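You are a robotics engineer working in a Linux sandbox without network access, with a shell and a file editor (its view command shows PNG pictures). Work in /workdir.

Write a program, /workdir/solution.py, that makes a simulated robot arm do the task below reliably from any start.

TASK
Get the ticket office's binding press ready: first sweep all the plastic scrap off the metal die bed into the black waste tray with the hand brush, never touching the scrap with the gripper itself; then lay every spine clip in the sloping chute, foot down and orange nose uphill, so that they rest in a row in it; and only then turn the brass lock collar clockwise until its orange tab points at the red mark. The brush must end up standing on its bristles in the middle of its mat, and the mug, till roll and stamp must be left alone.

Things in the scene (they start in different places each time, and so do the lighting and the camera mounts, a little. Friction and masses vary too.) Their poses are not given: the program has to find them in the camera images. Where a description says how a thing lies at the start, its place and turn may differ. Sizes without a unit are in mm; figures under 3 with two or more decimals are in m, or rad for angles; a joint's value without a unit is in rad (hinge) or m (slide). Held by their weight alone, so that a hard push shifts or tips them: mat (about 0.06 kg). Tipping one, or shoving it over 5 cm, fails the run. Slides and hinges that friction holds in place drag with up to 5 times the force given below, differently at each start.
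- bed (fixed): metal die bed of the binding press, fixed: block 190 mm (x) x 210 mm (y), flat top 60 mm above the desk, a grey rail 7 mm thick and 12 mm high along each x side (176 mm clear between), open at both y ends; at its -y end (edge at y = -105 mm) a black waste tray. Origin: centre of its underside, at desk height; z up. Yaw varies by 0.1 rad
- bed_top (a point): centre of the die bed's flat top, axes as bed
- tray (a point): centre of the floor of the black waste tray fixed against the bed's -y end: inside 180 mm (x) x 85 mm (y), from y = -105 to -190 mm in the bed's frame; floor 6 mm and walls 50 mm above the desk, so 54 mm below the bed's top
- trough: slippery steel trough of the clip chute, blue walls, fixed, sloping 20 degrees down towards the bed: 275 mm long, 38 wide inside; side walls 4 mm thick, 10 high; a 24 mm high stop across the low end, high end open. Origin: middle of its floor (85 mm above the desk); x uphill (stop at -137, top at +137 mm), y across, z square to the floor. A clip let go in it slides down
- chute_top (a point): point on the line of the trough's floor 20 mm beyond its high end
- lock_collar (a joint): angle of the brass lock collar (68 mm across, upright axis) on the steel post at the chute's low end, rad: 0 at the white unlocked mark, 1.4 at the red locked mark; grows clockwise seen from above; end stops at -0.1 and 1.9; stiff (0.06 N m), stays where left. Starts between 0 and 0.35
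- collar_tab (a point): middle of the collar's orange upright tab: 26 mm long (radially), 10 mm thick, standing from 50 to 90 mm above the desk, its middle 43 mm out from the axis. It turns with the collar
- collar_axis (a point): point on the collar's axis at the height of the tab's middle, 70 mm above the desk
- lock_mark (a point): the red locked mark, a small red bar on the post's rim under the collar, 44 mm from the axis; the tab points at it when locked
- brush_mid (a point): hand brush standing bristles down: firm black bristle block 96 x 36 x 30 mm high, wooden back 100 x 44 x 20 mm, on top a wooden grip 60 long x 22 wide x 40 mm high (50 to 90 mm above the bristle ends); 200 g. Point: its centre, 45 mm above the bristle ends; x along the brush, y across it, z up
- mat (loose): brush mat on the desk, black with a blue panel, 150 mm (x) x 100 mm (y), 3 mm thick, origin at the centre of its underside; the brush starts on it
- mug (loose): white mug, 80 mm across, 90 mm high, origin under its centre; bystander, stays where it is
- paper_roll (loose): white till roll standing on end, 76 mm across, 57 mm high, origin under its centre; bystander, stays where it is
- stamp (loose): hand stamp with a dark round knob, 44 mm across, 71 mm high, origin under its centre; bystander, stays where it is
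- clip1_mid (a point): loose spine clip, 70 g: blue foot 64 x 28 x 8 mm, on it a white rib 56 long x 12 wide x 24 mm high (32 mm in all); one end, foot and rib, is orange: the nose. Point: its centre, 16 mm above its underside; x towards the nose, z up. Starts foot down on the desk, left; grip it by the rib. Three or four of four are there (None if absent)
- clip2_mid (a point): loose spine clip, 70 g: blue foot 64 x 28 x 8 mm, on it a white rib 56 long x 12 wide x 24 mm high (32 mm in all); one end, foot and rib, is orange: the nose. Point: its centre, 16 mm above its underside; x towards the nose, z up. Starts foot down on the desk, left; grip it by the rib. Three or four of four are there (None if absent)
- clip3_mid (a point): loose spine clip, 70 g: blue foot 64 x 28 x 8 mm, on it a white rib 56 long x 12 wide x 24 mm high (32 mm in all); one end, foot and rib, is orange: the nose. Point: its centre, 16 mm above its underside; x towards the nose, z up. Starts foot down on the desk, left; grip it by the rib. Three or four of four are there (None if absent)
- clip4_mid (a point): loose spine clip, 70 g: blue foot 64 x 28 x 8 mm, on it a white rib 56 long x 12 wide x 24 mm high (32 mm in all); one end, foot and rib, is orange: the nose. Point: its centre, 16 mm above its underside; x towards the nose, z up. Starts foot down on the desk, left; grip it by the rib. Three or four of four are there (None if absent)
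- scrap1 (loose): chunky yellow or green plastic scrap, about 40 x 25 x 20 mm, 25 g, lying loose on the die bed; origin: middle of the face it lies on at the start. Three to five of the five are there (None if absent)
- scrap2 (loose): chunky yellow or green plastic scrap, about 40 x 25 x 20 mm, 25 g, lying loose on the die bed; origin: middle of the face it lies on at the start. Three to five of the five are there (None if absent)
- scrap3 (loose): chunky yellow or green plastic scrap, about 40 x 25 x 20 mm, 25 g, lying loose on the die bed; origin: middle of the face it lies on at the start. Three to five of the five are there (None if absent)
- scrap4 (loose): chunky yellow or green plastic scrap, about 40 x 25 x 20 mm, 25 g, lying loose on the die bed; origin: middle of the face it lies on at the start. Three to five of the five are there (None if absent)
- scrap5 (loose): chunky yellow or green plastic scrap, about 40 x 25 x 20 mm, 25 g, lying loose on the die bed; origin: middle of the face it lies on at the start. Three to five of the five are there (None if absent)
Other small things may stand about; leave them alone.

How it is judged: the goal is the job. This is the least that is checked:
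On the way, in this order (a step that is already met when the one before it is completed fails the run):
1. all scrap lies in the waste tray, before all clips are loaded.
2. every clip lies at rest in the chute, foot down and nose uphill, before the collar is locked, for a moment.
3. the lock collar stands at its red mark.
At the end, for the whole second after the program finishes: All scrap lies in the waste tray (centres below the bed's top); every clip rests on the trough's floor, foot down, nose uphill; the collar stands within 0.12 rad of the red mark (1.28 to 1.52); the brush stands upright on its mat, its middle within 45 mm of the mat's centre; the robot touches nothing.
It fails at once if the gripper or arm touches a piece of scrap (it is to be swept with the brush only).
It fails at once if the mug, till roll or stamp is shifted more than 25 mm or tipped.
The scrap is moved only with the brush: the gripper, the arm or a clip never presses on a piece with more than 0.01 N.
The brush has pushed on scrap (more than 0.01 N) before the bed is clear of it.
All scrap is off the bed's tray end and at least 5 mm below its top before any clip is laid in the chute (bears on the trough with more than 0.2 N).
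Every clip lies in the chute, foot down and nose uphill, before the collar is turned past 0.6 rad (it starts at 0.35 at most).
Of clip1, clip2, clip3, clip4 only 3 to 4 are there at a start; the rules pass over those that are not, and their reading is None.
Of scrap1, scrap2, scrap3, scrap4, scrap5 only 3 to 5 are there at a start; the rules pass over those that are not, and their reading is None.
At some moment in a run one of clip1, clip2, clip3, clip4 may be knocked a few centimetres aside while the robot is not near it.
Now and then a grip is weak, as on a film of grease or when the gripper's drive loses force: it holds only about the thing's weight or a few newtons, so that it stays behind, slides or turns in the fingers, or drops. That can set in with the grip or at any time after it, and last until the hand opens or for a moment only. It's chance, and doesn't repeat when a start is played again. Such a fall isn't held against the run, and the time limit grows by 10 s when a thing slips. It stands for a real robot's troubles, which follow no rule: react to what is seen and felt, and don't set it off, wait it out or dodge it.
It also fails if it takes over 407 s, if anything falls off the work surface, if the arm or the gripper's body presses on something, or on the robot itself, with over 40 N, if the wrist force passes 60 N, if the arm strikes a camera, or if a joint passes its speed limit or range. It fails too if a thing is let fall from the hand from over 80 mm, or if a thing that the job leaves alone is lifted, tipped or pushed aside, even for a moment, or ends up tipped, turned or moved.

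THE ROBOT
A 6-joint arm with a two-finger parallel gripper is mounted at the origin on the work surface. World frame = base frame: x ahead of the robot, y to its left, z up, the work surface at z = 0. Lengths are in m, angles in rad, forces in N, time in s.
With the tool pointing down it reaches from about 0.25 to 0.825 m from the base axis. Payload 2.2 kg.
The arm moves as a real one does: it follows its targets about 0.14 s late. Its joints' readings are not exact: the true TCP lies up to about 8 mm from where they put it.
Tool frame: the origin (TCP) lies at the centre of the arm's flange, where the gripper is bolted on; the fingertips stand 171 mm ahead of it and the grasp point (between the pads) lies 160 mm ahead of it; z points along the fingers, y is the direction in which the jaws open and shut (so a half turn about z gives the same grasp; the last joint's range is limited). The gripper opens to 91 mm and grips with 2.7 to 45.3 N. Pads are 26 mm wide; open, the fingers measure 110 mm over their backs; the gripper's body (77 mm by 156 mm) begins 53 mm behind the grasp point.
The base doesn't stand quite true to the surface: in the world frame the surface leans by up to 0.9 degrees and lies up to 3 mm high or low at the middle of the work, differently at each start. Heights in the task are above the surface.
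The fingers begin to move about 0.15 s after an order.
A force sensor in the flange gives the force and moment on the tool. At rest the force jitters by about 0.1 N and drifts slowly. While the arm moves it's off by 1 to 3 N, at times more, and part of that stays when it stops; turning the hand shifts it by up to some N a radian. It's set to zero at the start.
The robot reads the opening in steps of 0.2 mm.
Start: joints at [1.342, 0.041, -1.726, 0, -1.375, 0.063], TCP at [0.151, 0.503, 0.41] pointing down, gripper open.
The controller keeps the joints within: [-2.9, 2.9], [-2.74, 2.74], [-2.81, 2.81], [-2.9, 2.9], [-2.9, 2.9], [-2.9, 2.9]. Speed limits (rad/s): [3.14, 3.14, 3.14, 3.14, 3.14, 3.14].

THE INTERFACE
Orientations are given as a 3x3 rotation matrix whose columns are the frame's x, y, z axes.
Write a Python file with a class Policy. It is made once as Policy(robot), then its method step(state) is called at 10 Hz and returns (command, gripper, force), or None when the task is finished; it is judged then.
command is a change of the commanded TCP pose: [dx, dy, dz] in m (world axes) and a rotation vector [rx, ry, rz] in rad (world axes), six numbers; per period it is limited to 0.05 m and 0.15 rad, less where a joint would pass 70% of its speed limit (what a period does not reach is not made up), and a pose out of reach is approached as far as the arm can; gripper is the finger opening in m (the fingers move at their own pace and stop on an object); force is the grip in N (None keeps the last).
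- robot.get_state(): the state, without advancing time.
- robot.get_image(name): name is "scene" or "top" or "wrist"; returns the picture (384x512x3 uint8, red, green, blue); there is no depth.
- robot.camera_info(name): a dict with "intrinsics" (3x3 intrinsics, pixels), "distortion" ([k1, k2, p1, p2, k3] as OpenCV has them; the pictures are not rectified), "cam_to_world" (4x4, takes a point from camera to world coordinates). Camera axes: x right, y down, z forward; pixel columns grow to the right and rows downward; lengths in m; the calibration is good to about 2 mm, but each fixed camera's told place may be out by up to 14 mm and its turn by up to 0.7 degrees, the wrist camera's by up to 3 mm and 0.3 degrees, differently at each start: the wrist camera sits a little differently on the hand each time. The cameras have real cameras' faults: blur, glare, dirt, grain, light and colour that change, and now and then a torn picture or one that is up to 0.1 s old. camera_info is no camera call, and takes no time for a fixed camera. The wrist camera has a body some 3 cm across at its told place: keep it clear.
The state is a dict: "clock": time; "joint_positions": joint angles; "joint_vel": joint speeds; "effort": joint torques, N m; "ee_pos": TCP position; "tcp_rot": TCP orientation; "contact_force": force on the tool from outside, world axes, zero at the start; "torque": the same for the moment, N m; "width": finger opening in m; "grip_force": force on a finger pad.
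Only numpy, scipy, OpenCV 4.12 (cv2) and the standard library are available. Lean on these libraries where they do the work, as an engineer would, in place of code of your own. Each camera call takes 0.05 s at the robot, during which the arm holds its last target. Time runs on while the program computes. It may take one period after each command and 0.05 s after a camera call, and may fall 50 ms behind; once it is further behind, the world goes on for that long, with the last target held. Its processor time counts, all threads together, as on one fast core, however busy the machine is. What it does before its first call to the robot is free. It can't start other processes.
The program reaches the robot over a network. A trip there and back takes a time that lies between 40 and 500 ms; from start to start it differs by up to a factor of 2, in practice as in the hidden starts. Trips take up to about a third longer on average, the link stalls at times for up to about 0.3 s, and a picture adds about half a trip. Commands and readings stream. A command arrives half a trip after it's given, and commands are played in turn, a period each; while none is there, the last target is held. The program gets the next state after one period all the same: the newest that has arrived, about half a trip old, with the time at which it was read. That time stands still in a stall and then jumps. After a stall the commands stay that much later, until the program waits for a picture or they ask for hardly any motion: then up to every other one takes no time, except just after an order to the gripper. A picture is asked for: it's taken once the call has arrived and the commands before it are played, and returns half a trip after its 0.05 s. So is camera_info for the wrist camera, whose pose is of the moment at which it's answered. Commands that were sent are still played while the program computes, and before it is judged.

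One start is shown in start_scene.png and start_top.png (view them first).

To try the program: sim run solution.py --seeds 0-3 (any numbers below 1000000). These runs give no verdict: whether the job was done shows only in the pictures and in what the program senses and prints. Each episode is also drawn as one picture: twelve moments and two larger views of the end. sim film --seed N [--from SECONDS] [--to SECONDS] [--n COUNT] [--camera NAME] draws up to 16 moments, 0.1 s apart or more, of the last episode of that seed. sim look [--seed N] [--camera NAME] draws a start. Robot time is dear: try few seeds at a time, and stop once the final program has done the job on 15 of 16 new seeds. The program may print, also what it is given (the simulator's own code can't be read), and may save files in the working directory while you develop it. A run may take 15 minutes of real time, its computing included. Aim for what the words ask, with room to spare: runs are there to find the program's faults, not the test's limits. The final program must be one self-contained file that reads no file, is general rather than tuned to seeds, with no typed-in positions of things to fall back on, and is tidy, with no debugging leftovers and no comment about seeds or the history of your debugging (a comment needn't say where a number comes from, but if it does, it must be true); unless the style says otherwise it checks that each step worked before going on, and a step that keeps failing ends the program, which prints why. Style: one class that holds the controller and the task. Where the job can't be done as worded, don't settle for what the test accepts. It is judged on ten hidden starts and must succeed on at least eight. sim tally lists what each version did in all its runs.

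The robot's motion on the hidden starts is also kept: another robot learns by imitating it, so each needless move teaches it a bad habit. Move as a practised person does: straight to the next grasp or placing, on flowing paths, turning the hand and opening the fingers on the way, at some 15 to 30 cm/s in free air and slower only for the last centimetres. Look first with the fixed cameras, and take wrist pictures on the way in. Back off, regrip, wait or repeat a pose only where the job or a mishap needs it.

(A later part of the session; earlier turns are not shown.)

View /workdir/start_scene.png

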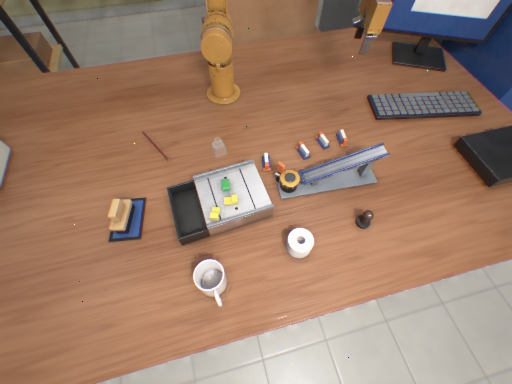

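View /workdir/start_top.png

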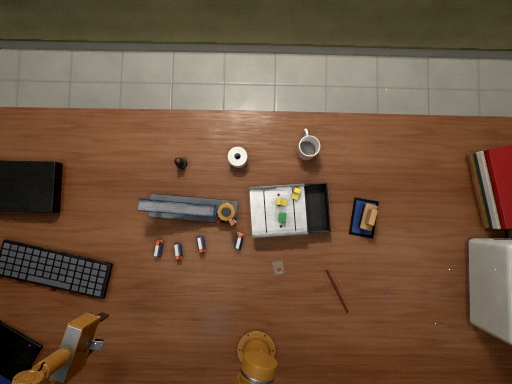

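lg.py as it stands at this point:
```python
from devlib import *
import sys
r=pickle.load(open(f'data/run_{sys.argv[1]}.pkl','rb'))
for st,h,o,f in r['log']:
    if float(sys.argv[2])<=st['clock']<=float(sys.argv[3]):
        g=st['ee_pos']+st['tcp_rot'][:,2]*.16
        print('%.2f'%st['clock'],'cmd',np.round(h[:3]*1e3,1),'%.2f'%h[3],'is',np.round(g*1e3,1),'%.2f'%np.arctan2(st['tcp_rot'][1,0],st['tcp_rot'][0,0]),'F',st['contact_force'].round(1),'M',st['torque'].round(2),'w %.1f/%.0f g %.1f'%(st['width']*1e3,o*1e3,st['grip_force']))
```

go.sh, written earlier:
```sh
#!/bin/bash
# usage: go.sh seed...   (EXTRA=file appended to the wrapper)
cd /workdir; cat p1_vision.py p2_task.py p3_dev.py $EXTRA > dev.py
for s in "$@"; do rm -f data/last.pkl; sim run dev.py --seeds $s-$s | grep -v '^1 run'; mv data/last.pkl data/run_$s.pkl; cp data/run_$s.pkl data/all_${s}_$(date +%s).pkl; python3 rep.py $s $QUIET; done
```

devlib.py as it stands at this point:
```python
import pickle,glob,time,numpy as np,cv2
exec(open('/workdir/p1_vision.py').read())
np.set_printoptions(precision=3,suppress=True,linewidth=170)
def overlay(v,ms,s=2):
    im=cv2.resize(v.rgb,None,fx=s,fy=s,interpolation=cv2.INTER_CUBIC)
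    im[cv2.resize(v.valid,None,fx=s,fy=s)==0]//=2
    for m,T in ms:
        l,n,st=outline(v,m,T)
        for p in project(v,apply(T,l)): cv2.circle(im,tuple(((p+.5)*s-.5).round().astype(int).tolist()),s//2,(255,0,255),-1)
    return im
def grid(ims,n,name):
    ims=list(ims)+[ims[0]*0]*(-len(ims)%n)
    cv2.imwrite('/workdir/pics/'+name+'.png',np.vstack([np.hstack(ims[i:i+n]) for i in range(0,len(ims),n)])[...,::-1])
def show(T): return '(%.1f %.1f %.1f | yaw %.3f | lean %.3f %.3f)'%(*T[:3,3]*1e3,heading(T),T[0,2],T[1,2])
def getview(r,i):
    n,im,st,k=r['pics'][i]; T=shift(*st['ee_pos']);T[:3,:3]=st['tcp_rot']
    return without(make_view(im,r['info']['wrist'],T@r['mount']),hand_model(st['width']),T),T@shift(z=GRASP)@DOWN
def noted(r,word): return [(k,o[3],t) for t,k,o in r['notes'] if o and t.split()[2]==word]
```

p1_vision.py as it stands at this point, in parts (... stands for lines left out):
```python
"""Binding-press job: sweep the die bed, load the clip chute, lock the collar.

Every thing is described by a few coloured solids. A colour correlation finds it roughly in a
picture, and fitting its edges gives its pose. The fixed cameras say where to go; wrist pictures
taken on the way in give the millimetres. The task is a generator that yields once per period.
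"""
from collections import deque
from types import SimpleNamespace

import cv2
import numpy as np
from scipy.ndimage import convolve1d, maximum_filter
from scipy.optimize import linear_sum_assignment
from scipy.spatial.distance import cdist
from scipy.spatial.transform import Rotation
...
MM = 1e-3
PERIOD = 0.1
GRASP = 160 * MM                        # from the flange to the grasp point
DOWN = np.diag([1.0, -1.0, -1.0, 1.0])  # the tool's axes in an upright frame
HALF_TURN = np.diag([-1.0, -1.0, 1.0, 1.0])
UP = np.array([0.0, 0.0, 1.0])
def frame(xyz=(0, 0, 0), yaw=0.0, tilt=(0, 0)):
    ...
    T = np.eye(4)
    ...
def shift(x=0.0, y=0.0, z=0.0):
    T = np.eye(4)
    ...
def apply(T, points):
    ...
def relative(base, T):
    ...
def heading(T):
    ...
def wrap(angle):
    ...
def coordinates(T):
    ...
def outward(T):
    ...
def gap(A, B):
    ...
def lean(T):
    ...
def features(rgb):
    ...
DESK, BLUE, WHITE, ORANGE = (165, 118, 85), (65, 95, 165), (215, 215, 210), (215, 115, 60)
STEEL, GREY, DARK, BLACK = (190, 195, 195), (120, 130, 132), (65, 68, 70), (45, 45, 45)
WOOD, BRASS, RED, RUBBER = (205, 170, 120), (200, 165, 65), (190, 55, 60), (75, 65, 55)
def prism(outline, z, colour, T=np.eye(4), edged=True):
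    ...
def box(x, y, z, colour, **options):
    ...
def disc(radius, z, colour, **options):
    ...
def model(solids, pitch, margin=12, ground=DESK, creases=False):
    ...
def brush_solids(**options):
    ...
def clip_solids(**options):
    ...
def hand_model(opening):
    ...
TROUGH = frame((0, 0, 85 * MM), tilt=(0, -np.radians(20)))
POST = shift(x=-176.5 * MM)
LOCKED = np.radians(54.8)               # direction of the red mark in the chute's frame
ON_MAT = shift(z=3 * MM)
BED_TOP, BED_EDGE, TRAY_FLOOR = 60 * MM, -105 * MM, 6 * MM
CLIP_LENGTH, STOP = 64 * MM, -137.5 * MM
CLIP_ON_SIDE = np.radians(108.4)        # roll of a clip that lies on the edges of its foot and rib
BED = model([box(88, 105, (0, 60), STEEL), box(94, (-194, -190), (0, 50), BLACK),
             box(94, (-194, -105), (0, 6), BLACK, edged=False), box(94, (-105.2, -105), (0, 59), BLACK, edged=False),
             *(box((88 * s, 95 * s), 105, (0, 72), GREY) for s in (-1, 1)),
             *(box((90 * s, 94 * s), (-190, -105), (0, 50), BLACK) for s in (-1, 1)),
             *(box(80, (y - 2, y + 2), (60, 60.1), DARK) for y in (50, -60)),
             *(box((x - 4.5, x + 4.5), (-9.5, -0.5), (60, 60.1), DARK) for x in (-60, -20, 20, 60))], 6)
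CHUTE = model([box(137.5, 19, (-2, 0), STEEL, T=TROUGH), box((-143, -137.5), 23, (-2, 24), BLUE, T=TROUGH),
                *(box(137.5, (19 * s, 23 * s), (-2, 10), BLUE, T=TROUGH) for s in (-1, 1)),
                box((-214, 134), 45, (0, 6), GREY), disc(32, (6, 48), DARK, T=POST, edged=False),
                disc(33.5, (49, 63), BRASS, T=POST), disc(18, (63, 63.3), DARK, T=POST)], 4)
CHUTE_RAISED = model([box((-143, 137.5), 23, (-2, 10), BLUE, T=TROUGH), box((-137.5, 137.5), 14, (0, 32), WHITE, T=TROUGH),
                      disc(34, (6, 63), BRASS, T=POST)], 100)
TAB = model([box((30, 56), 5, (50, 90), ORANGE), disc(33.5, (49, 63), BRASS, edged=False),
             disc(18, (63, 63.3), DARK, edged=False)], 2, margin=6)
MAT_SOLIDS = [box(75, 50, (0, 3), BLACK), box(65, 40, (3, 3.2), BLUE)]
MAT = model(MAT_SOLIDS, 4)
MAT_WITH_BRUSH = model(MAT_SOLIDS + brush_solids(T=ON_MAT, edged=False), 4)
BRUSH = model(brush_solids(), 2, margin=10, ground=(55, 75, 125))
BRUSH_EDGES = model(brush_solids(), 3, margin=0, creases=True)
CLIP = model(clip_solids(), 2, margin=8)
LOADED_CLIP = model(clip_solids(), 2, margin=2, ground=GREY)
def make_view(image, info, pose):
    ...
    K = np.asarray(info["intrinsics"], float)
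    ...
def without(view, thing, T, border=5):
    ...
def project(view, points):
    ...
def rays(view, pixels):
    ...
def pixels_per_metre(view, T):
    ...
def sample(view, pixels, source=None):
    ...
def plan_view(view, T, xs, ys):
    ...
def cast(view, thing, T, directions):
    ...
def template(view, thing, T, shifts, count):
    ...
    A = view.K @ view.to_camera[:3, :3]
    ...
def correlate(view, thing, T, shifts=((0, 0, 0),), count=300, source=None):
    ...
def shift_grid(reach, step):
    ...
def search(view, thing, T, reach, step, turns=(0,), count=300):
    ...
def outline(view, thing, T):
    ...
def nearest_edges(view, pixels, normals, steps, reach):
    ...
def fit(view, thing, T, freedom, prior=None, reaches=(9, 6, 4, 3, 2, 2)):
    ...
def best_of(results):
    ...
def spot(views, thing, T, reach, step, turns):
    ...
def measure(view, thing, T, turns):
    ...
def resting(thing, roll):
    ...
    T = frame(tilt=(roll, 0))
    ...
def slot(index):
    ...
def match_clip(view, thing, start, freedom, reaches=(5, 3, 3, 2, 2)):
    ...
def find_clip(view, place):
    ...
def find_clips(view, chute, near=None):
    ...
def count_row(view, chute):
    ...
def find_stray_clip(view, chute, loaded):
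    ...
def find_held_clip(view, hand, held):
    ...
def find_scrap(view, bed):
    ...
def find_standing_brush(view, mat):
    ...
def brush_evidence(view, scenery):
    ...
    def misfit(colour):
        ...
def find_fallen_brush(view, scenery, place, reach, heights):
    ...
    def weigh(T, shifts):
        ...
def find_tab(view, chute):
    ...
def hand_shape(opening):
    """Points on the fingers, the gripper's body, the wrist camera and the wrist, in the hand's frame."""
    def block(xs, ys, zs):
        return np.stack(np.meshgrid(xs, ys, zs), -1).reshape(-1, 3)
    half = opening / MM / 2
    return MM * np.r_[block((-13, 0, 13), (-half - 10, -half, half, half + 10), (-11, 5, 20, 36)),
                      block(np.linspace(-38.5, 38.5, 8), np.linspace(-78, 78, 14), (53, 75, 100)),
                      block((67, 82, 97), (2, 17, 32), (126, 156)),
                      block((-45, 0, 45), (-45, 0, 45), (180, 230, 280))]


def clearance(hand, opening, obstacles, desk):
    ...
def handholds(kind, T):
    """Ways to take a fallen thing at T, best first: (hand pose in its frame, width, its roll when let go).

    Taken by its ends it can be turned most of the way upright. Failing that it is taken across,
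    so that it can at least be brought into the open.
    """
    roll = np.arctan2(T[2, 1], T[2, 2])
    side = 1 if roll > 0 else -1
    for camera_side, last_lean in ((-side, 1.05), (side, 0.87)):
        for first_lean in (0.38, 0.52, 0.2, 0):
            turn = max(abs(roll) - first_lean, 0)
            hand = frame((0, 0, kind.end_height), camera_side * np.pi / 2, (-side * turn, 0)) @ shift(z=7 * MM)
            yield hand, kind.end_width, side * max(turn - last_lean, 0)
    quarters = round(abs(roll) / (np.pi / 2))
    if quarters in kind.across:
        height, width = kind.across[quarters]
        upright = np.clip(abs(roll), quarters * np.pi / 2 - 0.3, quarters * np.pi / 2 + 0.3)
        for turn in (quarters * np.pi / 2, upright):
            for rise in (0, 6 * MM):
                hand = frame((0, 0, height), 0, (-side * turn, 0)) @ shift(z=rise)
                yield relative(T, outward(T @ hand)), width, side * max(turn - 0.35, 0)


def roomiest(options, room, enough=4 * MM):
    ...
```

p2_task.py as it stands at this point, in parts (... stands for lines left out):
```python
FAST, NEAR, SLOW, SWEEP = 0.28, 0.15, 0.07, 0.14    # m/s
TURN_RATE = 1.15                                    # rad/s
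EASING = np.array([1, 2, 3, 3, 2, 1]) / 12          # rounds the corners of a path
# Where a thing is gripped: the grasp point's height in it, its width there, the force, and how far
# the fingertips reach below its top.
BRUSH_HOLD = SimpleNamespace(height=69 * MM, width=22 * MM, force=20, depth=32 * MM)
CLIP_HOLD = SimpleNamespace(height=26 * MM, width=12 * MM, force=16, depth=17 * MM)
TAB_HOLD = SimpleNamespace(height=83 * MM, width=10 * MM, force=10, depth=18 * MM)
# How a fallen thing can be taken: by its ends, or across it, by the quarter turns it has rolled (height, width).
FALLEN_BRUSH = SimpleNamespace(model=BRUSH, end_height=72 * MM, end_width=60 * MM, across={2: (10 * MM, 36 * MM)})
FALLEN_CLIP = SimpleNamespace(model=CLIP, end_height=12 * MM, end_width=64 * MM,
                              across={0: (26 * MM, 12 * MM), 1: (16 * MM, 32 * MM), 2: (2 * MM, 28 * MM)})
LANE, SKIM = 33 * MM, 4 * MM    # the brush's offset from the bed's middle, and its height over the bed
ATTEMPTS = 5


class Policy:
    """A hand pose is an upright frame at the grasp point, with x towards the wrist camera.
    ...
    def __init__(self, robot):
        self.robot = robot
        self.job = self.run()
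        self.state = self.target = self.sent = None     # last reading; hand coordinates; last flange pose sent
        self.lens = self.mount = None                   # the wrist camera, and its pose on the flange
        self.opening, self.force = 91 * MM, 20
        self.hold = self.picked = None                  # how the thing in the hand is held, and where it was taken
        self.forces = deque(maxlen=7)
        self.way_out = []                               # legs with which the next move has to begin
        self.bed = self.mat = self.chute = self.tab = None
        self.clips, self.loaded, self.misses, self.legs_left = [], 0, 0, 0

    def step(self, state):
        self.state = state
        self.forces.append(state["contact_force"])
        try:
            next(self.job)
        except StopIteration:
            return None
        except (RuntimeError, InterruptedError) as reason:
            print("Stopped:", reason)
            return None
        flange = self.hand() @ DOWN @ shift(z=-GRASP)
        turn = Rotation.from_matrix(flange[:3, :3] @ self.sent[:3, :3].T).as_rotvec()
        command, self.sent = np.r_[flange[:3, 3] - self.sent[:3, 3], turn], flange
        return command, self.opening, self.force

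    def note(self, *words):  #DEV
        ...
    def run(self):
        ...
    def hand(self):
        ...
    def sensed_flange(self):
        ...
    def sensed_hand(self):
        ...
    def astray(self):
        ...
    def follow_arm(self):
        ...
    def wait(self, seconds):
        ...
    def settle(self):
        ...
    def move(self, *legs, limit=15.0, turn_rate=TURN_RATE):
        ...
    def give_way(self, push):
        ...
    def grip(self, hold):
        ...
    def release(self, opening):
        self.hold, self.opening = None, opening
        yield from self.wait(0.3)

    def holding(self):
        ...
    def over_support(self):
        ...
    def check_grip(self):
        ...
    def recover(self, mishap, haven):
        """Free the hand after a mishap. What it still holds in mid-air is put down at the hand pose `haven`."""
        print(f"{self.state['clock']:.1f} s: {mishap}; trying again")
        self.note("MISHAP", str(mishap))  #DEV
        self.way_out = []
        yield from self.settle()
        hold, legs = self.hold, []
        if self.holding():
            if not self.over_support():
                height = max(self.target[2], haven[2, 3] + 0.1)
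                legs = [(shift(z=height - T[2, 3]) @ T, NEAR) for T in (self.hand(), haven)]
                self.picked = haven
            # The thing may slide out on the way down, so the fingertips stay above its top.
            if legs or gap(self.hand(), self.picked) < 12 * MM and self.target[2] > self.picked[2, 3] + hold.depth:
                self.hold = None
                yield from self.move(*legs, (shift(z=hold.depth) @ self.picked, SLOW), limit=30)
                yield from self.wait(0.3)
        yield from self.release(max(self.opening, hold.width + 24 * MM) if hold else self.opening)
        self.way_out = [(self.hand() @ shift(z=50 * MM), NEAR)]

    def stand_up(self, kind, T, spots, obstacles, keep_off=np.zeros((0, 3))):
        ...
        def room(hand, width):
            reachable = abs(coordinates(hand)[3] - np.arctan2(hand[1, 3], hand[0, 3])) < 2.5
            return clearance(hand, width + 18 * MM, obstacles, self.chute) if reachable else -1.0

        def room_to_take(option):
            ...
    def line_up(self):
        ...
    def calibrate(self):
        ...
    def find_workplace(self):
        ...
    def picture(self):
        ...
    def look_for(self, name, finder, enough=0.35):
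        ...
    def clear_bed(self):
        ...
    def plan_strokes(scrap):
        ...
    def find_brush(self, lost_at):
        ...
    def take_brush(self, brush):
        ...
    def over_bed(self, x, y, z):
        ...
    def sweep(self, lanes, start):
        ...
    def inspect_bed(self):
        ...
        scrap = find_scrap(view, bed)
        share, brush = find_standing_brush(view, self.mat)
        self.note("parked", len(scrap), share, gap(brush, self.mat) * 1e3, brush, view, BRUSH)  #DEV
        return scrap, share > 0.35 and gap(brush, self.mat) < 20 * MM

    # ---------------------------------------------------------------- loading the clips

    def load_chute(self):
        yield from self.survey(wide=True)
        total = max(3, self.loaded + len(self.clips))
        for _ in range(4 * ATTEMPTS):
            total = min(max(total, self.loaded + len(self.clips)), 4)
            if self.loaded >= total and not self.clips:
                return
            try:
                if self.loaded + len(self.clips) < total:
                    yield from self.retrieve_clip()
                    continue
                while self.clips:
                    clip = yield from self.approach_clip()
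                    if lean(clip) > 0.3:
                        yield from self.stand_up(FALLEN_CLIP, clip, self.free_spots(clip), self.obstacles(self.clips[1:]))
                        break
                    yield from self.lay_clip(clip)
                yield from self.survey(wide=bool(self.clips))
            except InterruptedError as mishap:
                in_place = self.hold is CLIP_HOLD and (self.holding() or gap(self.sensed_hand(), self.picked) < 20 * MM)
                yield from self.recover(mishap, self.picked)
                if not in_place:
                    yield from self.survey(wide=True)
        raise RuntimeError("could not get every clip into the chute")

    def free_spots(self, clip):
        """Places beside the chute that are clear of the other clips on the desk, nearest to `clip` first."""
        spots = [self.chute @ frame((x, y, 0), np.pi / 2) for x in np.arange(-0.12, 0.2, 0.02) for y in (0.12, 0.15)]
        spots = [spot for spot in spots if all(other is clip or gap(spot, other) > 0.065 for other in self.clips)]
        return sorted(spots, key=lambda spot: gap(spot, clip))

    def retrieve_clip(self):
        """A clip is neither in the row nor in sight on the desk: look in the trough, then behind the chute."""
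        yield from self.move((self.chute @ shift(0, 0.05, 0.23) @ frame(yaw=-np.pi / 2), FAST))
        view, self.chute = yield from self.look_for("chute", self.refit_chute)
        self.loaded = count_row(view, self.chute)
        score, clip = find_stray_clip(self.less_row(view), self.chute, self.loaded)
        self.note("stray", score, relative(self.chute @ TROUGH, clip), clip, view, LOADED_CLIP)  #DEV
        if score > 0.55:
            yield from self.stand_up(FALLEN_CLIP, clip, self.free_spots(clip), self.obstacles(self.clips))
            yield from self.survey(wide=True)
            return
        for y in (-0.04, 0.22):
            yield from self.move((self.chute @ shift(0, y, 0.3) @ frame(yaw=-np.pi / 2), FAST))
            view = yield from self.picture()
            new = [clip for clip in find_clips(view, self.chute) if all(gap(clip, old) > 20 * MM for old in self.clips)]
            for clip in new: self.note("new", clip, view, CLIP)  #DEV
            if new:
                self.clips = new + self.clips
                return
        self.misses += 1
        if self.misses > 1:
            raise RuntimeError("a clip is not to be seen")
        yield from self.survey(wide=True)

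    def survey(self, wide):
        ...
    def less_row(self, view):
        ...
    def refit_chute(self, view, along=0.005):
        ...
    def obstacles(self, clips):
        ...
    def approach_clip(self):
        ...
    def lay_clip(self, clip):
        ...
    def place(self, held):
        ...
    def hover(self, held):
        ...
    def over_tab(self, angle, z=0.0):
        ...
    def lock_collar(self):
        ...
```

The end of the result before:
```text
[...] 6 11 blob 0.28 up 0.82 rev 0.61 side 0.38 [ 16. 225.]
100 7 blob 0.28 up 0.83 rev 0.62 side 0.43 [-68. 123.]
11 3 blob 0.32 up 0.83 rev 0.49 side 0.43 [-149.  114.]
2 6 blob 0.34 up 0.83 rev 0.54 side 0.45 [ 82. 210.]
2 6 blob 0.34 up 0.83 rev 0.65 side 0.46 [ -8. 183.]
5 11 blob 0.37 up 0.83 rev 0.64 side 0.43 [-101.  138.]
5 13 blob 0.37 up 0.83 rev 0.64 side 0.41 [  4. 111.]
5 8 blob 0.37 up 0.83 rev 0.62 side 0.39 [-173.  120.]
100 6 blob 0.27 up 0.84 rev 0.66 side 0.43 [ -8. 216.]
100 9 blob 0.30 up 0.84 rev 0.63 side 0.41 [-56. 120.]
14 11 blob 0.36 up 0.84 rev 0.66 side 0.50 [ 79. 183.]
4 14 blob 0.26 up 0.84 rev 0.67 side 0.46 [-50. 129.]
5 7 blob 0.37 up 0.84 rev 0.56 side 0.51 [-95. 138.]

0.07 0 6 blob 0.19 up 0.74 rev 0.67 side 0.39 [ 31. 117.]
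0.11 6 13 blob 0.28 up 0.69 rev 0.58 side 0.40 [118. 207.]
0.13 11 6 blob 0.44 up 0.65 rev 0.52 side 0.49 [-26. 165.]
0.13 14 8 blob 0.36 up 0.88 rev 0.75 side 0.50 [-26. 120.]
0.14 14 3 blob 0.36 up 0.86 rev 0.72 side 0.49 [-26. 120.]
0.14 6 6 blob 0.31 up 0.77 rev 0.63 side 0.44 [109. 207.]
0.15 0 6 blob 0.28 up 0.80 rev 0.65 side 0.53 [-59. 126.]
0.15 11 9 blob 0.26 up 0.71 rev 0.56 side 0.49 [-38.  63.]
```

```bash
cd /workdir; python3 - <<'E'
s=open('p1_vision.py').read()
s=s.replace("block((-13, 0, 13), (-half - 10, -half, half, half + 10), (-11, 5, 20, 36)),","block((-13, 0, 13), np.outer((-1, 1), half + np.arange(0, 11, 2.5)), (-11, 5, 20, 36)),")
s=s.replace("for rise in (0, 6 * MM):","for rise in np.array([0, 6, 9]) * MM:")
open('p1_vision.py','w').write(s)
s=open('p2_task.py').read()
s=s.replace("""            return clearance(hand, width + 18 * MM, obstacles, self.chute) if reachable else -1.0
""","""            openings = width + np.array([0, 18 * MM])
            return min(clearance(hand, opening, obstacles, self.chute) for opening in openings) if reachable else -1.0
""")
s=s.replace("""FALLEN_CLIP = SimpleNamespace(model=CLIP, end_height=12 * MM, end_width=64 * MM,
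                              across={0: (26 * MM, 12 * MM), 1: (16 * MM, 32 * MM), 2: (2 * MM, 28 * MM)})""","""FALLEN_CLIP = SimpleNamespace(model=CLIP, end_height=12 * MM, end_width=64 * MM,
                              across={0: (26 * MM, 12 * MM), 1: (16 * MM, 32 * MM), 2: (2 * MM, 28 * MM)})""")
old=s[s.index("        total = max(3, self.loaded + len(self.clips))\n"):s.index("            try:\n                if self.loaded + len")]
new="""        total, rounds = 3, Counter()        # rounds begun with so many clips loaded
        while rounds[self.loaded] < 2 * ATTEMPTS:
            rounds[self.loaded] += 1
            total = min(max(total, self.loaded + len(self.clips)), 4)
            if self.loaded >= total and not self.clips:
                return
"""
s=s.replace(old,new)
s=s.replace("rounds[self.loaded] < 2 * ATTEMPTS","rounds[self.loaded] < ATTEMPTS + 2")
open('p2_task.py','w').write(s)
s=open('p1_vision.py').read()
s=s.replace("from collections import deque","from collections import Counter, deque")
open('p1_vision.py','w').write(s)
E
cat > t23.py <<'E'
exec(open('p1_vision.py').read()+open('p2_task.py').read())
import pickle
from devlib import noted
r=pickle.load(open('data/run_14.pkl','rb'))
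chute=[T for k,T,t in noted(r,'chute') if k==14][0]; T=[T for k,T,t in noted(r,'stray') if k==14][0]
obs=[(CHUTE,chute),(CLIP,chute@slot(0))]
for h,w,roll in handholds(FALLEN_CLIP,T):
    H=T@h
    print(w,round(roll,2),[round(1e3*clearance(H,o,obs,chute),1) for o in (w,w+.018)],round(1e3*clearance(H,w+.018,[(CLIP,T)],chute),1),(relative(chute@TROUGH,H)[:3,3]*1e3).round(1))
E
python3 t23.py
```

```text
0.064 0.37 [np.float64(-2.7), np.float64(-2.7)] 9.0 [-41.9  -0.5  16.4]
0.064 0.23 [np.float64(-1.3), np.float64(-1.2)] 9.0 [-41.9  -1.4  16. ]
0.064 0.55 [np.float64(-4.7), np.float64(-4.7)] 9.0 [-41.9   0.7  16.8]
0.064 0.75 [np.float64(-4.9), np.float64(-5.0)] 9.0 [-42.    2.1  17. ]
0.064 0.55 [np.float64(-2.7), np.float64(-2.7)] 9.0 [-41.9  -0.5  16.4]
0.064 0.41 [np.float64(-1.3), np.float64(-1.2)] 9.0 [-41.9  -1.4  16. ]
0.064 0.73 [np.float64(-4.7), np.float64(-4.7)] 9.0 [-41.9   0.7  16.8]
0.064 0.93 [np.float64(-4.9), np.float64(-5.0)] 9.0 [-42.    2.1  17. ]
0.032 1.22 [np.float64(-1.8), np.float64(2.1)] 9.0 [-42.1  -1.6   8.9]
0.032 1.22 [np.float64(-1.1), np.float64(0.8)] 9.0 [-41.9  -3.1  14.7]
0.032 1.22 [np.float64(-1.9), np.float64(2.0)] 9.0 [-41.8  -3.9  17.6]
0.032 1.45 [np.float64(-0.8), np.float64(0.4)] 5.8 [-42.1  -1.6   8.9]
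0.032 1.45 [np.float64(-1.3), np.float64(0.2)] 7.2 [-41.9  -1.7  14.9]
0.032 1.45 [np.float64(-1.3), np.float64(0.2)] 7.9 [-41.9  -1.8  17.9]
```

```bash
cd /workdir; sed -i 's/for rise in np.array(\[0, 6, 9\]) \* MM:/for rise in np.array([0, 6, 10, 13, 15]) * MM:/' p1_vision.py; python3 t23.py | tail -10
```

```text
0.032 1.22 [np.float64(-1.8), np.float64(2.1)] 9.0 [-42.1  -1.6   8.9]
0.032 1.22 [np.float64(-1.1), np.float64(0.8)] 9.0 [-41.9  -3.1  14.7]
0.032 1.22 [np.float64(-1.6), np.float64(2.2)] 9.0 [-41.8  -4.1  18.6]
0.032 1.22 [np.float64(-1.3), np.float64(3.0)] 9.0 [-41.7  -4.9  21.5]
0.032 1.22 [np.float64(-1.6), np.float64(3.5)] 9.0 [-41.7  -5.4  23.4]
0.032 1.45 [np.float64(-0.8), np.float64(0.4)] 5.8 [-42.1  -1.6   8.9]
0.032 1.45 [np.float64(-1.3), np.float64(0.2)] 7.2 [-41.9  -1.7  14.9]
0.032 1.45 [np.float64(-1.3), np.float64(0.1)] 8.1 [-41.8  -1.8  18.9]
0.032 1.45 [np.float64(0.1), np.float64(1.3)] 7.9 [-41.8  -1.9  21.9]
0.032 1.45 [np.float64(2.1), np.float64(3.3)] 7.4 [-41.7  -2.   23.9]
```

```bash
cd /workdir; echo "0.008 0.018 0.012" > dropy; EXTRA=dropclip.txt ./go.sh 14 | grep -v ' clip (\| near \| change '
```

```text
seed 14: ran (41.99 s, 1.93 s of it while the program computed)
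  peaks (forces smoothed over 0.04 s; joint_speed as a share of its limit): {'wrist_N': 24.83, 'joint_speed': 0.48}
  printed:
    13.5 s: it slipped from the fingers; trying again
    25.8 s: it slipped from the fingers; trying again
    38.2 s: the fingers missed; trying again
    Stopped: the hand met something
seed 14 drawn, picture: /workdir/pics/film_42_14.png
   0.0 #0 fingers 0.686 (-1.3 0.9 0.1|-0.000|-0.000 -0.000)
   0.0 #2 spot 0.703 0.718 0.840
   4.9 #3 chute 0.844 (548.5 238.9 6.2|1.607|-0.011 -0.007)
   4.9 #3 row 0 tab 0.041
   7.4 #4 plan 15.936 0.044 0.000
   9.7 #4 grip 12.000 15.979
   12.1 #4 DROP (-91.8 7.3 105.1|-0.000|-0.342 -0.000)
   13.5 #5 MISHAP it slipped from the fingers
   17.6 #6 chute 0.843 (548.2 239.3 6.7|1.608|-0.012 -0.009)
   17.6 #6 row 1 tab 0.032
   20.1 #7 plan 15.928 0.044 0.000
   22.3 #7 grip 12.000 15.976
   24.3 #7 DROP (-33.9 11.6 132.0|-3.141|-0.342 -0.000)
   25.8 #8 MISHAP it slipped from the fingers
   29.9 #9 chute 0.844 (548.3 239.3 6.8|1.607|-0.014 -0.009)
   29.9 #9 row 1 tab 0.036
   32.0 #10 chute 0.757 (548.8 239.0 5.9|1.606|-0.017 -0.010)
   32.0 #10 stray 0.872 (-40.5 3.5 13.6|-0.113|-0.106 -0.982) (545.4 195.3 89.4|1.492|0.985 -0.119)
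   32.0 #10 stand 2.232 0.032 1.221 (559.2 189.5 103.6|1.492|-0.154 -0.302)
   32.0 #10 drop 12.515 (430.3 177.6 38.1|0.035|-0.028 0.333)
   38.2 #10 grip 25.400 7.620
   38.2 #10 MISHAP the fingers missed
   39.5 #10 push [  4.991   2.641 -24.188]
```

```bash
cd /workdir; python3 lg.py 14 36.5 42 | cut -c1-200; sim film --seed 14 --from 31 --to 41.9 --n 12 --camera wrist
```

```text
36.51 cmd [554.9 181.2 129.5] 1.47 is [546.  162.7 188.3] 1.49 F [ 0.3  0.9 -0.3] M [-0.19  0.09 -0.01] w 50.0/50 g 0.0
36.61 cmd [556.4 184.1 120.4] 1.47 is [547.2 162.9 186.7] 1.49 F [-0.1  0.4  0.8] M [-0.19  0.1   0.  ] w 50.0/50 g 0.0
36.72 cmd [557.5 186.2 113.9] 1.47 is [548.7 164.6 179.1] 1.49 F [ 0.5  1.  -0.3] M [-0.2   0.09 -0.01] w 50.0/50 g 0.0
36.82 cmd [558.2 187.6 109.5] 1.47 is [549.9 168.2 168.1] 1.49 F [0.1 1.1 0.6] M [-0.2   0.1  -0.02] w 50.0/50 g 0.0
36.90 cmd [558.7 188.5 106.6] 1.47 is [551.2 172.  157.3] 1.49 F [ 0.6  0.5 -0.3] M [-0.2   0.1  -0.02] w 50.0/50 g 0.0
36.99 cmd [559.  189.1 104.8] 1.47 is [552.7 176.2 145.2] 1.49 F [-0.7  1.2 -0.9] M [-0.21  0.09 -0.01] w 50.0/50 g 0.0
37.12 cmd [559.1 189.4 103.9] 1.47 is [554.7 181.2 130.5] 1.49 F [ 0.8  0.6 -0.9] M [-0.19  0.1  -0.01] w 50.0/50 g 0.0
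37.22 cmd [559.2 189.5 103.6] 1.47 is [556.1 184.2 121.5] 1.49 F [ 0.1  0.  -0.9] M [-0.2   0.1  -0.01] w 50.0/50 g 0.0
37.29 cmd [559.2 189.5 103.6] 1.47 is [557.  185.9 116.4] 1.49 F [ 0.2 -0.  -0.2] M [-0.2   0.09 -0.01] w 50.0/50 g 0.0
37.42 cmd [559.2 189.5 103.6] 1.47 is [558.1 187.9 110.7] 1.49 F [ 0.5  0.6 -0.6] M [-0.2   0.09  0.  ] w 50.0/0 g 0.0
37.52 cmd [559.2 189.5 103.6] 1.47 is [558.7 188.8 107.8] 1.49 F [-0.2  0.2  0.1] M [-0.21  0.09 -0.01] w 50.0/0 g 0.0
37.61 cmd [559.2 189.5 103.6] 1.47 is [559.  189.3 106.1] 1.49 F [-0.1  0.  -0.5] M [-0.2   0.08 -0.01] w 50.0/0 g 0.0
37.72 cmd [559.2 189.5 103.6] 1.47 is [559.2 189.7 105.1] 1.49 F [ 0.2  0.7 -0. ] M [-0.21  0.1  -0.01] w 50.0/0 g 0.0
37.81 cmd [559.2 189.5 103.6] 1.47 is [559.3 189.8 104.7] 1.49 F [ 0.1  0.4 -0.3] M [-0.2   0.09 -0.01] w 50.0/0 g 0.0
37.89 cmd [559.2 189.5 103.6] 1.47 is [559.3 189.8 104.6] 1.49 F [ 0.5  0.4 -0.2] M [-0.21  0.1  -0.01] w 50.0/0 g 0.0
38.00 cmd [559.2 189.5 103.6] 1.47 is [559.3 189.8 104.6] 1.49 F [ 0.3  0.6 -0.2] M [-0.21  0.1  -0.01] w 47.0/0 g 0.0
38.12 cmd [559.2 189.5 103.6] 1.47 is [559.3 189.8 104.5] 1.49 F [ 0.5  0.6 -0.2] M [-0.2   0.09 -0.02] w 35.2/0 g 0.0
38.21 cmd [559.2 189.5 103.6] 1.47 is [559.5 189.8 104.8] 1.49 F [-2.3 -2.1  9.9] M [-0.03  0.22  0.04] w 25.4/0 g 7.6
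38.30 cmd [559.2 189.5 103.6] 1.47 is [559.6 190.1 105.2] 1.49 F [-4.6 -1.7 18.9] M [0.6 0.3 0.1] w 15.2/0 g 15.3
38.42 cmd [559.2 189.5 103.6] 1.47 is [559.8 190.2 105.4] 1.49 F [-4.3 -2.4 23.9] M [0.79 0.11 0.09] w 11.6/0 g 21.6
38.52 cmd [559.2 189.5 103.6] 1.47 is [559.8 190.2 105.4] 1.49 F [-4.3 -2.4 24. ] M [0.79 0.11 0.08] w 11.6/0 g 21.6
38.61 cmd [559.2 189.5 103.6] 1.47 is [559.8 190.2 105.4] 1.49 F [-4.3 -2.3 24. ] M [0.78 0.12 0.09] w 11.6/0 g 21.6
38.71 cmd [559.2 189.5 103.6] 1.47 is [559.8 190.2 105.4] 1.49 F [-4.  -2.5 24.1] M [0.79 0.11 0.09] w 11.6/0 g 21.6
38.82 cmd [559.2 189.5 103.6] 1.47 is [559.8 190.2 105.4] 1.49 F [-4.4 -2.5 24. ] M [0.79 0.11 0.08] w 11.6/56 g 21.6
38.91 cmd [559.2 189.5 103.6] 1.47 is [559.8 190.2 105.4] 1.49 F [-4.5 -2.4 23.8] M [0.79 0.12 0.1 ] w 11.6/56 g 21.6
39.02 cmd [559.2 189.5 103.6] 1.47 is [559.8 190.2 105.4] 1.49 F [-4.3 -2.5 23.9] M [0.79 0.11 0.09] w 11.6/56 g 21.6
39.11 cmd [559.  189.1 104.7] 1.47 is [559.8 190.2 105.4] 1.49 F [-4.3 -2.4 24. ] M [0.79 0.11 0.08] w 11.6/56 g 21.6
39.19 cmd [558.4 188.  108. ] 1.47 is [559.8 190.2 105.4] 1.49 F [-4.5 -2.5 24.1] M [0.8  0.12 0.09] w 11.6/56 g 21.6
39.29 cmd [557.3 185.9 114.7] 1.47 is [559.8 190.2 105.4] 1.49 F [-4.5 -2.5 24. ] M [0.77 0.11 0.09] w 11.6/56 g 21.6
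39.41 cmd [555.5 183.  124.7] 1.47 is [559.9 190.2 105.1] 1.49 F [-1.1 -0.8 14.2] M [ 0.5  -0.2  -0.01] w 15.4/56 g 7.0
39.51 cmd [560.4 190.5 100.7] 1.47 is [559.5 190.1 104.6] 1.49 F [ 0.5  0.2 -0.4] M [-0.23  0.1  -0.  ] w 25.4/56 g 0.0
39.62 cmd [560.4 190.5 100.7] 1.47 is [559.5 190.1 104.6] 1.49 F [ 0.9  0.1 -0.4] M [-0.21  0.11  0.  ] w 37.2/56 g 0.0
39.67 cmd [560.4 190.5 100.7] 1.47 is [559.6 190.1 104.6] 1.49 F [0.8 0.1 0.1] M [-0.2   0.11  0.  ] w 43.8/56 g 0.0
39.82 cmd [560.4 190.5 100.7] 1.47 is [557.9 190.2 106.5] 1.49 F [ 0.6  0.2 -0.3] M [-0.21  0.09 -0.01] w 55.0/56 g 0.0
39.90 cmd [560.4 190.5 100.7] 1.47 is [556.2 189.4 112.1] 1.49 F [ 0.7  1.  -0.8] M [-0.19  0.08 -0.01] w 55.8/56 g 0.0
40.02 cmd [560.4 190.5 100.7] 1.47 is [555.8 187.5 117.7] 1.49 F [-1.3  1.   0.3] M [-0.19  0.23  0.03] w 56.0/56 g 0.0
40.12 cmd [560.4 190.5 100.7] 1.47 is [559.4 187.5 108.7] 1.49 F [ 0.3  0.2 -0.7] M [-0.21  0.07 -0.01] w 56.0/56 g 0.0
40.22 cmd [560.4 190.5 100.7] 1.47 is [560.  188.4 103.2] 1.49 F [-0.4  0.1 -0.4] M [-0.21  0.09 -0.03] w 56.0/56 g 0.0
40.32 cmd [560.4 190.5 100.7] 1.47 is [560.3 189.1 102.1] 1.49 F [-0.2  1.   0.1] M [-0.21  0.09 -0.01] w 56.0/56 g 0.0
picture: /workdir/pics/part_2_14.png
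```

```bash
cd /workdir; python3 - <<'E'
s=open('p2_task.py').read()
s=s.replace("""        self.forces = deque(maxlen=7)
""","""        self.forces, self.letting_go = deque(maxlen=7), False
""")
s=s.replace("""        self.state = state
        self.forces.append(state["contact_force"])
""","""        self.state = state
        if self.letting_go:     # the load that goes off the wrist as the fingers open is no contact
            self.forces.clear()
            self.letting_go = state["grip_force"] > 0.5
        self.forces.append(state["contact_force"])
""")
s=s.replace("""        self.hold, self.opening = None, opening
""","""        self.hold, self.opening, self.letting_go = None, opening, True
""")
s=s.replace("""                yield from self.move(*legs, (shift(z=hold.depth) @ self.picked, SLOW), limit=30)
""","""                with suppress(InterruptedError):    # then it has touched down early
                    yield from self.move(*legs, (shift(z=hold.depth) @ self.picked, SLOW), limit=30)
""")
old=s[s.index("    def load_chute(self):"):s.index("    def free_spots(")]
new='''    def load_chute(self):
        total, rounds = 3, Counter()        # rounds are counted for each number of loaded clips
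        look = wide = True
        while rounds[self.loaded] < ATTEMPTS + 2:
            rounds[self.loaded] += 1
            try:
                if look:
                    yield from self.survey(wide)
                look = wide = True
                total = min(max(total, self.loaded + len(self.clips)), 4)
                if self.loaded >= total and not self.clips:
                    return
                if self.loaded + len(self.clips) < total:
                    yield from self.retrieve_clip()
                    look = self.loaded + len(self.clips) < total
                    continue
                while self.clips:
                    clip = yield from self.approach_clip()
                    if lean(clip) > 0.3:
                        yield from self.stand_up(FALLEN_CLIP, clip, self.free_spots(clip), self.obstacles(self.clips[1:]))
                        break
                    yield from self.lay_clip(clip)
                wide = bool(self.clips)
            except InterruptedError as mishap:
                in_place = self.hold is CLIP_HOLD and (self.holding() or gap(self.sensed_hand(), self.picked) < 20 * MM)
                look = not in_place
                yield from self.recover(mishap, self.picked)
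        raise RuntimeError("could not get every clip into the chute")

'''
s=s.replace(old,new)
s=s.replace("""self.obstacles(self.clips))
            yield from self.survey(wide=True)
            return""","""self.obstacles(self.clips))
            return""")
s=s.replace("""        self.misses += 1
        if self.misses > 1:
            raise RuntimeError("a clip is not to be seen")
        yield from self.survey(wide=True)
""","""        print(f"{self.state['clock']:.1f} s: a clip is not to be seen")
""")
s=s.replace("""        self.clips, self.loaded, self.misses, self.legs_left = [], 0, 0, 0
""","""        self.clips, self.loaded = [], 0                 # clips on the desk; how many are in the chute
""")
s=s.replace("""        self.way_out = []                               # legs with which the next move has to begin
""","""        self.way_out = []                               # legs with which the next move has to begin
        self.legs_left = 0                              # of the move under way
""")
open('p2_task.py','w').write(s)
s=open('p1_vision.py').read()
s=s.replace("from types import","from contextlib import suppress\nfrom types import")
open('p1_vision.py','w').write(s)
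E
EXTRA=dropclip.txt ./go.sh 14 | grep -v ' clip (\| near \| change '
```

```text
seed 14: ran (207.34 s, 9.82 s of it while the program computed)
  peaks (forces smoothed over 0.04 s; joint_speed as a share of its limit): {'wrist_N': 41.57, 'joint_speed': 0.56}
  printed:
    13.6 s: it slipped from the fingers; trying again
    25.9 s: it slipped from the fingers; trying again
    38.5 s: the fingers missed; trying again
    51.2 s: the fingers missed; trying again
    119.3 s: it slipped from the fingers; trying again
    131.7 s: the fingers missed; trying again
    181.6 s: the grip went weak; trying again
    Stopped: test over
seed 14 drawn, picture: /workdir/pics/film_43_14.png
   0.0 #0 fingers 0.686 (-1.3 0.9 0.1|-0.000|-0.000 -0.000)
   0.0 #2 spot 0.703 0.718 0.840
   4.9 #3 chute 0.853 (548.5 238.8 6.2|1.607|-0.011 -0.007)
   4.9 #3 row 0 tab 0.038
   7.5 #4 plan 15.979 0.044 0.000
   9.8 #4 grip 12.000 15.978
   12.2 #4 DROP (-91.8 7.3 105.1|0.000|-0.342 -0.000)
   13.6 #5 MISHAP it slipped from the fingers
   17.7 #6 chute 0.859 (548.2 239.3 6.6|1.607|-0.013 -0.008)
   17.7 #6 row 1 tab 0.034
   20.2 #7 plan 15.981 0.044 0.000
   22.4 #7 grip 12.000 15.975
   24.4 #7 DROP (-33.9 11.6 132.1|-3.141|-0.342 -0.000)
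   25.9 #8 MISHAP it slipped from the fingers
   30.0 #9 chute 0.832 (548.4 239.2 6.4|1.608|-0.013 -0.009)
   30.0 #9 row 1 tab 0.040
   32.2 #10 chute 0.780 (548.8 239.0 5.7|1.606|-0.016 -0.010)
   32.2 #10 stray 0.841 (-50.2 18.0 14.1|0.040|0.047 -0.996) (531.3 185.6 86.0|1.651|0.993 0.053)
   32.2 #10 stand 4.171 0.032 1.221 (546.1 183.1 100.2|1.651|-0.085 -0.259)
   32.2 #10 drop 5.741 (424.2 351.3 39.7|-3.107|-0.003 -0.352)
   38.5 #10 grip 26.200 9.127
   38.5 #10 MISHAP the fingers missed
   42.7 #11 chute 0.800 (548.7 239.5 6.8|1.608|-0.014 -0.010)
   42.7 #11 row 1 tab 0.032
   44.9 #12 chute 0.790 (548.5 239.5 5.6|1.606|-0.016 -0.011)
   44.9 #12 stray 0.772 (-45.3 16.6 23.5|0.026|0.028 -1.000) (532.2 187.4 96.4|1.636|0.998 0.057)
   44.9 #12 stand 6.695 0.032 1.221 (548.1 186.9 102.8|1.636|-0.021 -0.225)
   44.9 #12 drop 5.129 (424.0 354.3 33.2|-3.107|-0.003 -0.353)
   51.2 #12 grip 21.800 13.436
   51.2 #12 MISHAP the fingers missed
   55.4 #13 chute 0.816 (548.6 239.5 6.6|1.608|-0.014 -0.010)
   55.4 #13 row 1 tab 0.032
   57.5 #14 chute 0.791 (548.8 239.1 5.7|1.606|-0.015 -0.011)
   57.5 #14 stray 0.798 (-50.0 18.0 14.7|0.042|0.047 -0.997) (531.4 185.6 86.5|1.654|0.995 0.060)
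   57.5 #14 stand 2.234 0.032 1.221 (546.7 183.9 97.5|1.654|-0.063 -0.270)
   57.5 #14 drop 5.622 (424.2 352.3 37.1|-3.106|-0.002 -0.353)
   63.9 #14 grip 31.600 19.825
   79.4 #15 chute 0.892 (548.2 239.8 6.5|1.606|-0.013 -0.011)
   79.4 #15 row 1 tab 0.035
   82.1 #16 plan 7.767 0.044 0.000
   84.5 #16 grip 12.000 15.987
   87.8 #17 held (0.0 0.8 -26.0|0.000|-0.000 0.000) (543.6 216.0 104.7|1.610|-0.000 -0.354)
   87.8 #17 trough 0.795 (-0.1 -0.8 0.1|0.000|0.000 -0.002) (548.8 239.7 6.5|1.607|-0.011 -0.011)
   92.4 #18 stand 2.542 0.064 0.451 (424.6 366.5 25.3|1.631|-0.011 0.371)
   92.4 #18 drop 7.635 (423.7 370.8 30.9|1.627|0.026 -0.872)
   98.3 #18 grip 63.800 14.411
   111.0 #19 chute 0.922 (548.3 239.3 6.8|1.607|-0.012 -0.011)
   111.0 #19 row 2 tab 0.023
   113.6 #20 plan 15.449 0.044 0.000
   115.9 #20 grip 11.800 15.988
   117.8 #20 DROP (25.3 11.0 153.8|-3.141|-0.342 -0.000)
   119.3 #21 MISHAP it slipped from the fingers
   123.4 #22 chute 0.853 (547.6 239.0 6.4|1.608|-0.011 -0.011)
   123.4 #22 row 2 tab 0.035
   125.5 #23 chute 0.755 (548.8 239.0 5.9|1.606|-0.014 -0.012)
   125.5 #23 stray 0.797 (24.3 14.5 16.3|-0.123|-0.117 -0.988) (532.2 254.5 114.5|1.481|0.992 -0.110)
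   125.5 #23 stand 3.454 0.032 1.221 (547.1 249.8 125.1|1.481|-0.095 -0.293)
   125.5 #23 drop 8.535 (427.7 256.5 36.5|0.035|-0.025 0.332)
   131.7 #23 grip 24.600 22.224
   131.7 #23 MISHAP the fingers missed
   135.8 #24 chute 0.847 (548.5 239.5 7.3|1.608|-0.013 -0.012)
   135.8 #24 row 2 tab 0.028
   138.1 #25 chute 0.716 (548.7 239.0 6.1|1.606|-0.015 -0.012)
   138.1 #25 stray 0.785 (26.2 -1.1 27.4|-0.177|-0.185 -0.980) (547.6 252.9 126.0|1.429|0.987 -0.114)
   138.1 #25 stand 5.982 0.032 1.221 (563.4 251.0 124.1|1.429|0.087 -0.236)
   138.1 #25 drop 0.303 (398.6 232.1 26.4|0.035|-0.026 0.332)
   144.0 #25 grip 33.000 19.491
   155.6 #26 chute 0.913 (548.6 239.1 7.0|1.606|-0.014 -0.012)
   155.6 #26 row 2 tab 0.027
   158.2 #27 stand 4.627 0.064 0.448 (399.8 221.5 24.4|-1.538|0.000 -0.371)
   158.2 #27 drop 7.610 (398.9 217.8 29.0|-1.560|-0.038 0.861)
   164.0 #27 grip 63.800 13.181
   176.6 #28 chute 0.896 (548.5 239.1 6.6|1.606|-0.013 -0.012)
   176.6 #28 row 2 tab 0.031
   179.1 #29 plan 15.909 0.044 0.000
   181.4 #29 grip 11.800 15.984
   181.6 #29 MISHAP the grip went weak
   184.5 #30 plan 15.779 0.044 0.000
   186.8 #30 grip 11.800 15.985
   190.3 #31 held (-0.0 0.4 -26.0|0.000|-0.000 -0.000) (542.2 274.6 127.3|1.610|-0.001 -0.354)
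   190.3 #31 trough 0.839 (-1.1 0.2 -1.3|-0.000|-0.000 -0.003) (548.1 238.5 4.9|1.607|-0.010 -0.012)
   194.8 #32 plan 14.610 0.044 0.000
   197.1 #32 grip 11.800 15.989
   200.7 #33 held (-0.0 0.3 -26.0|3.142|-0.000 -0.000) (540.0 333.9 148.2|1.611|0.003 -0.352)
   200.7 #33 trough 0.634 (-0.4 0.6 -0.6|-0.002|0.000 0.007) (547.7 238.3 4.2|1.603|-0.015 -0.012)
   205.2 #34 chute 0.756 (549.0 238.5 6.5|1.608|-0.021 -0.011)
   205.2 #34 row 4 tab 0.025
```

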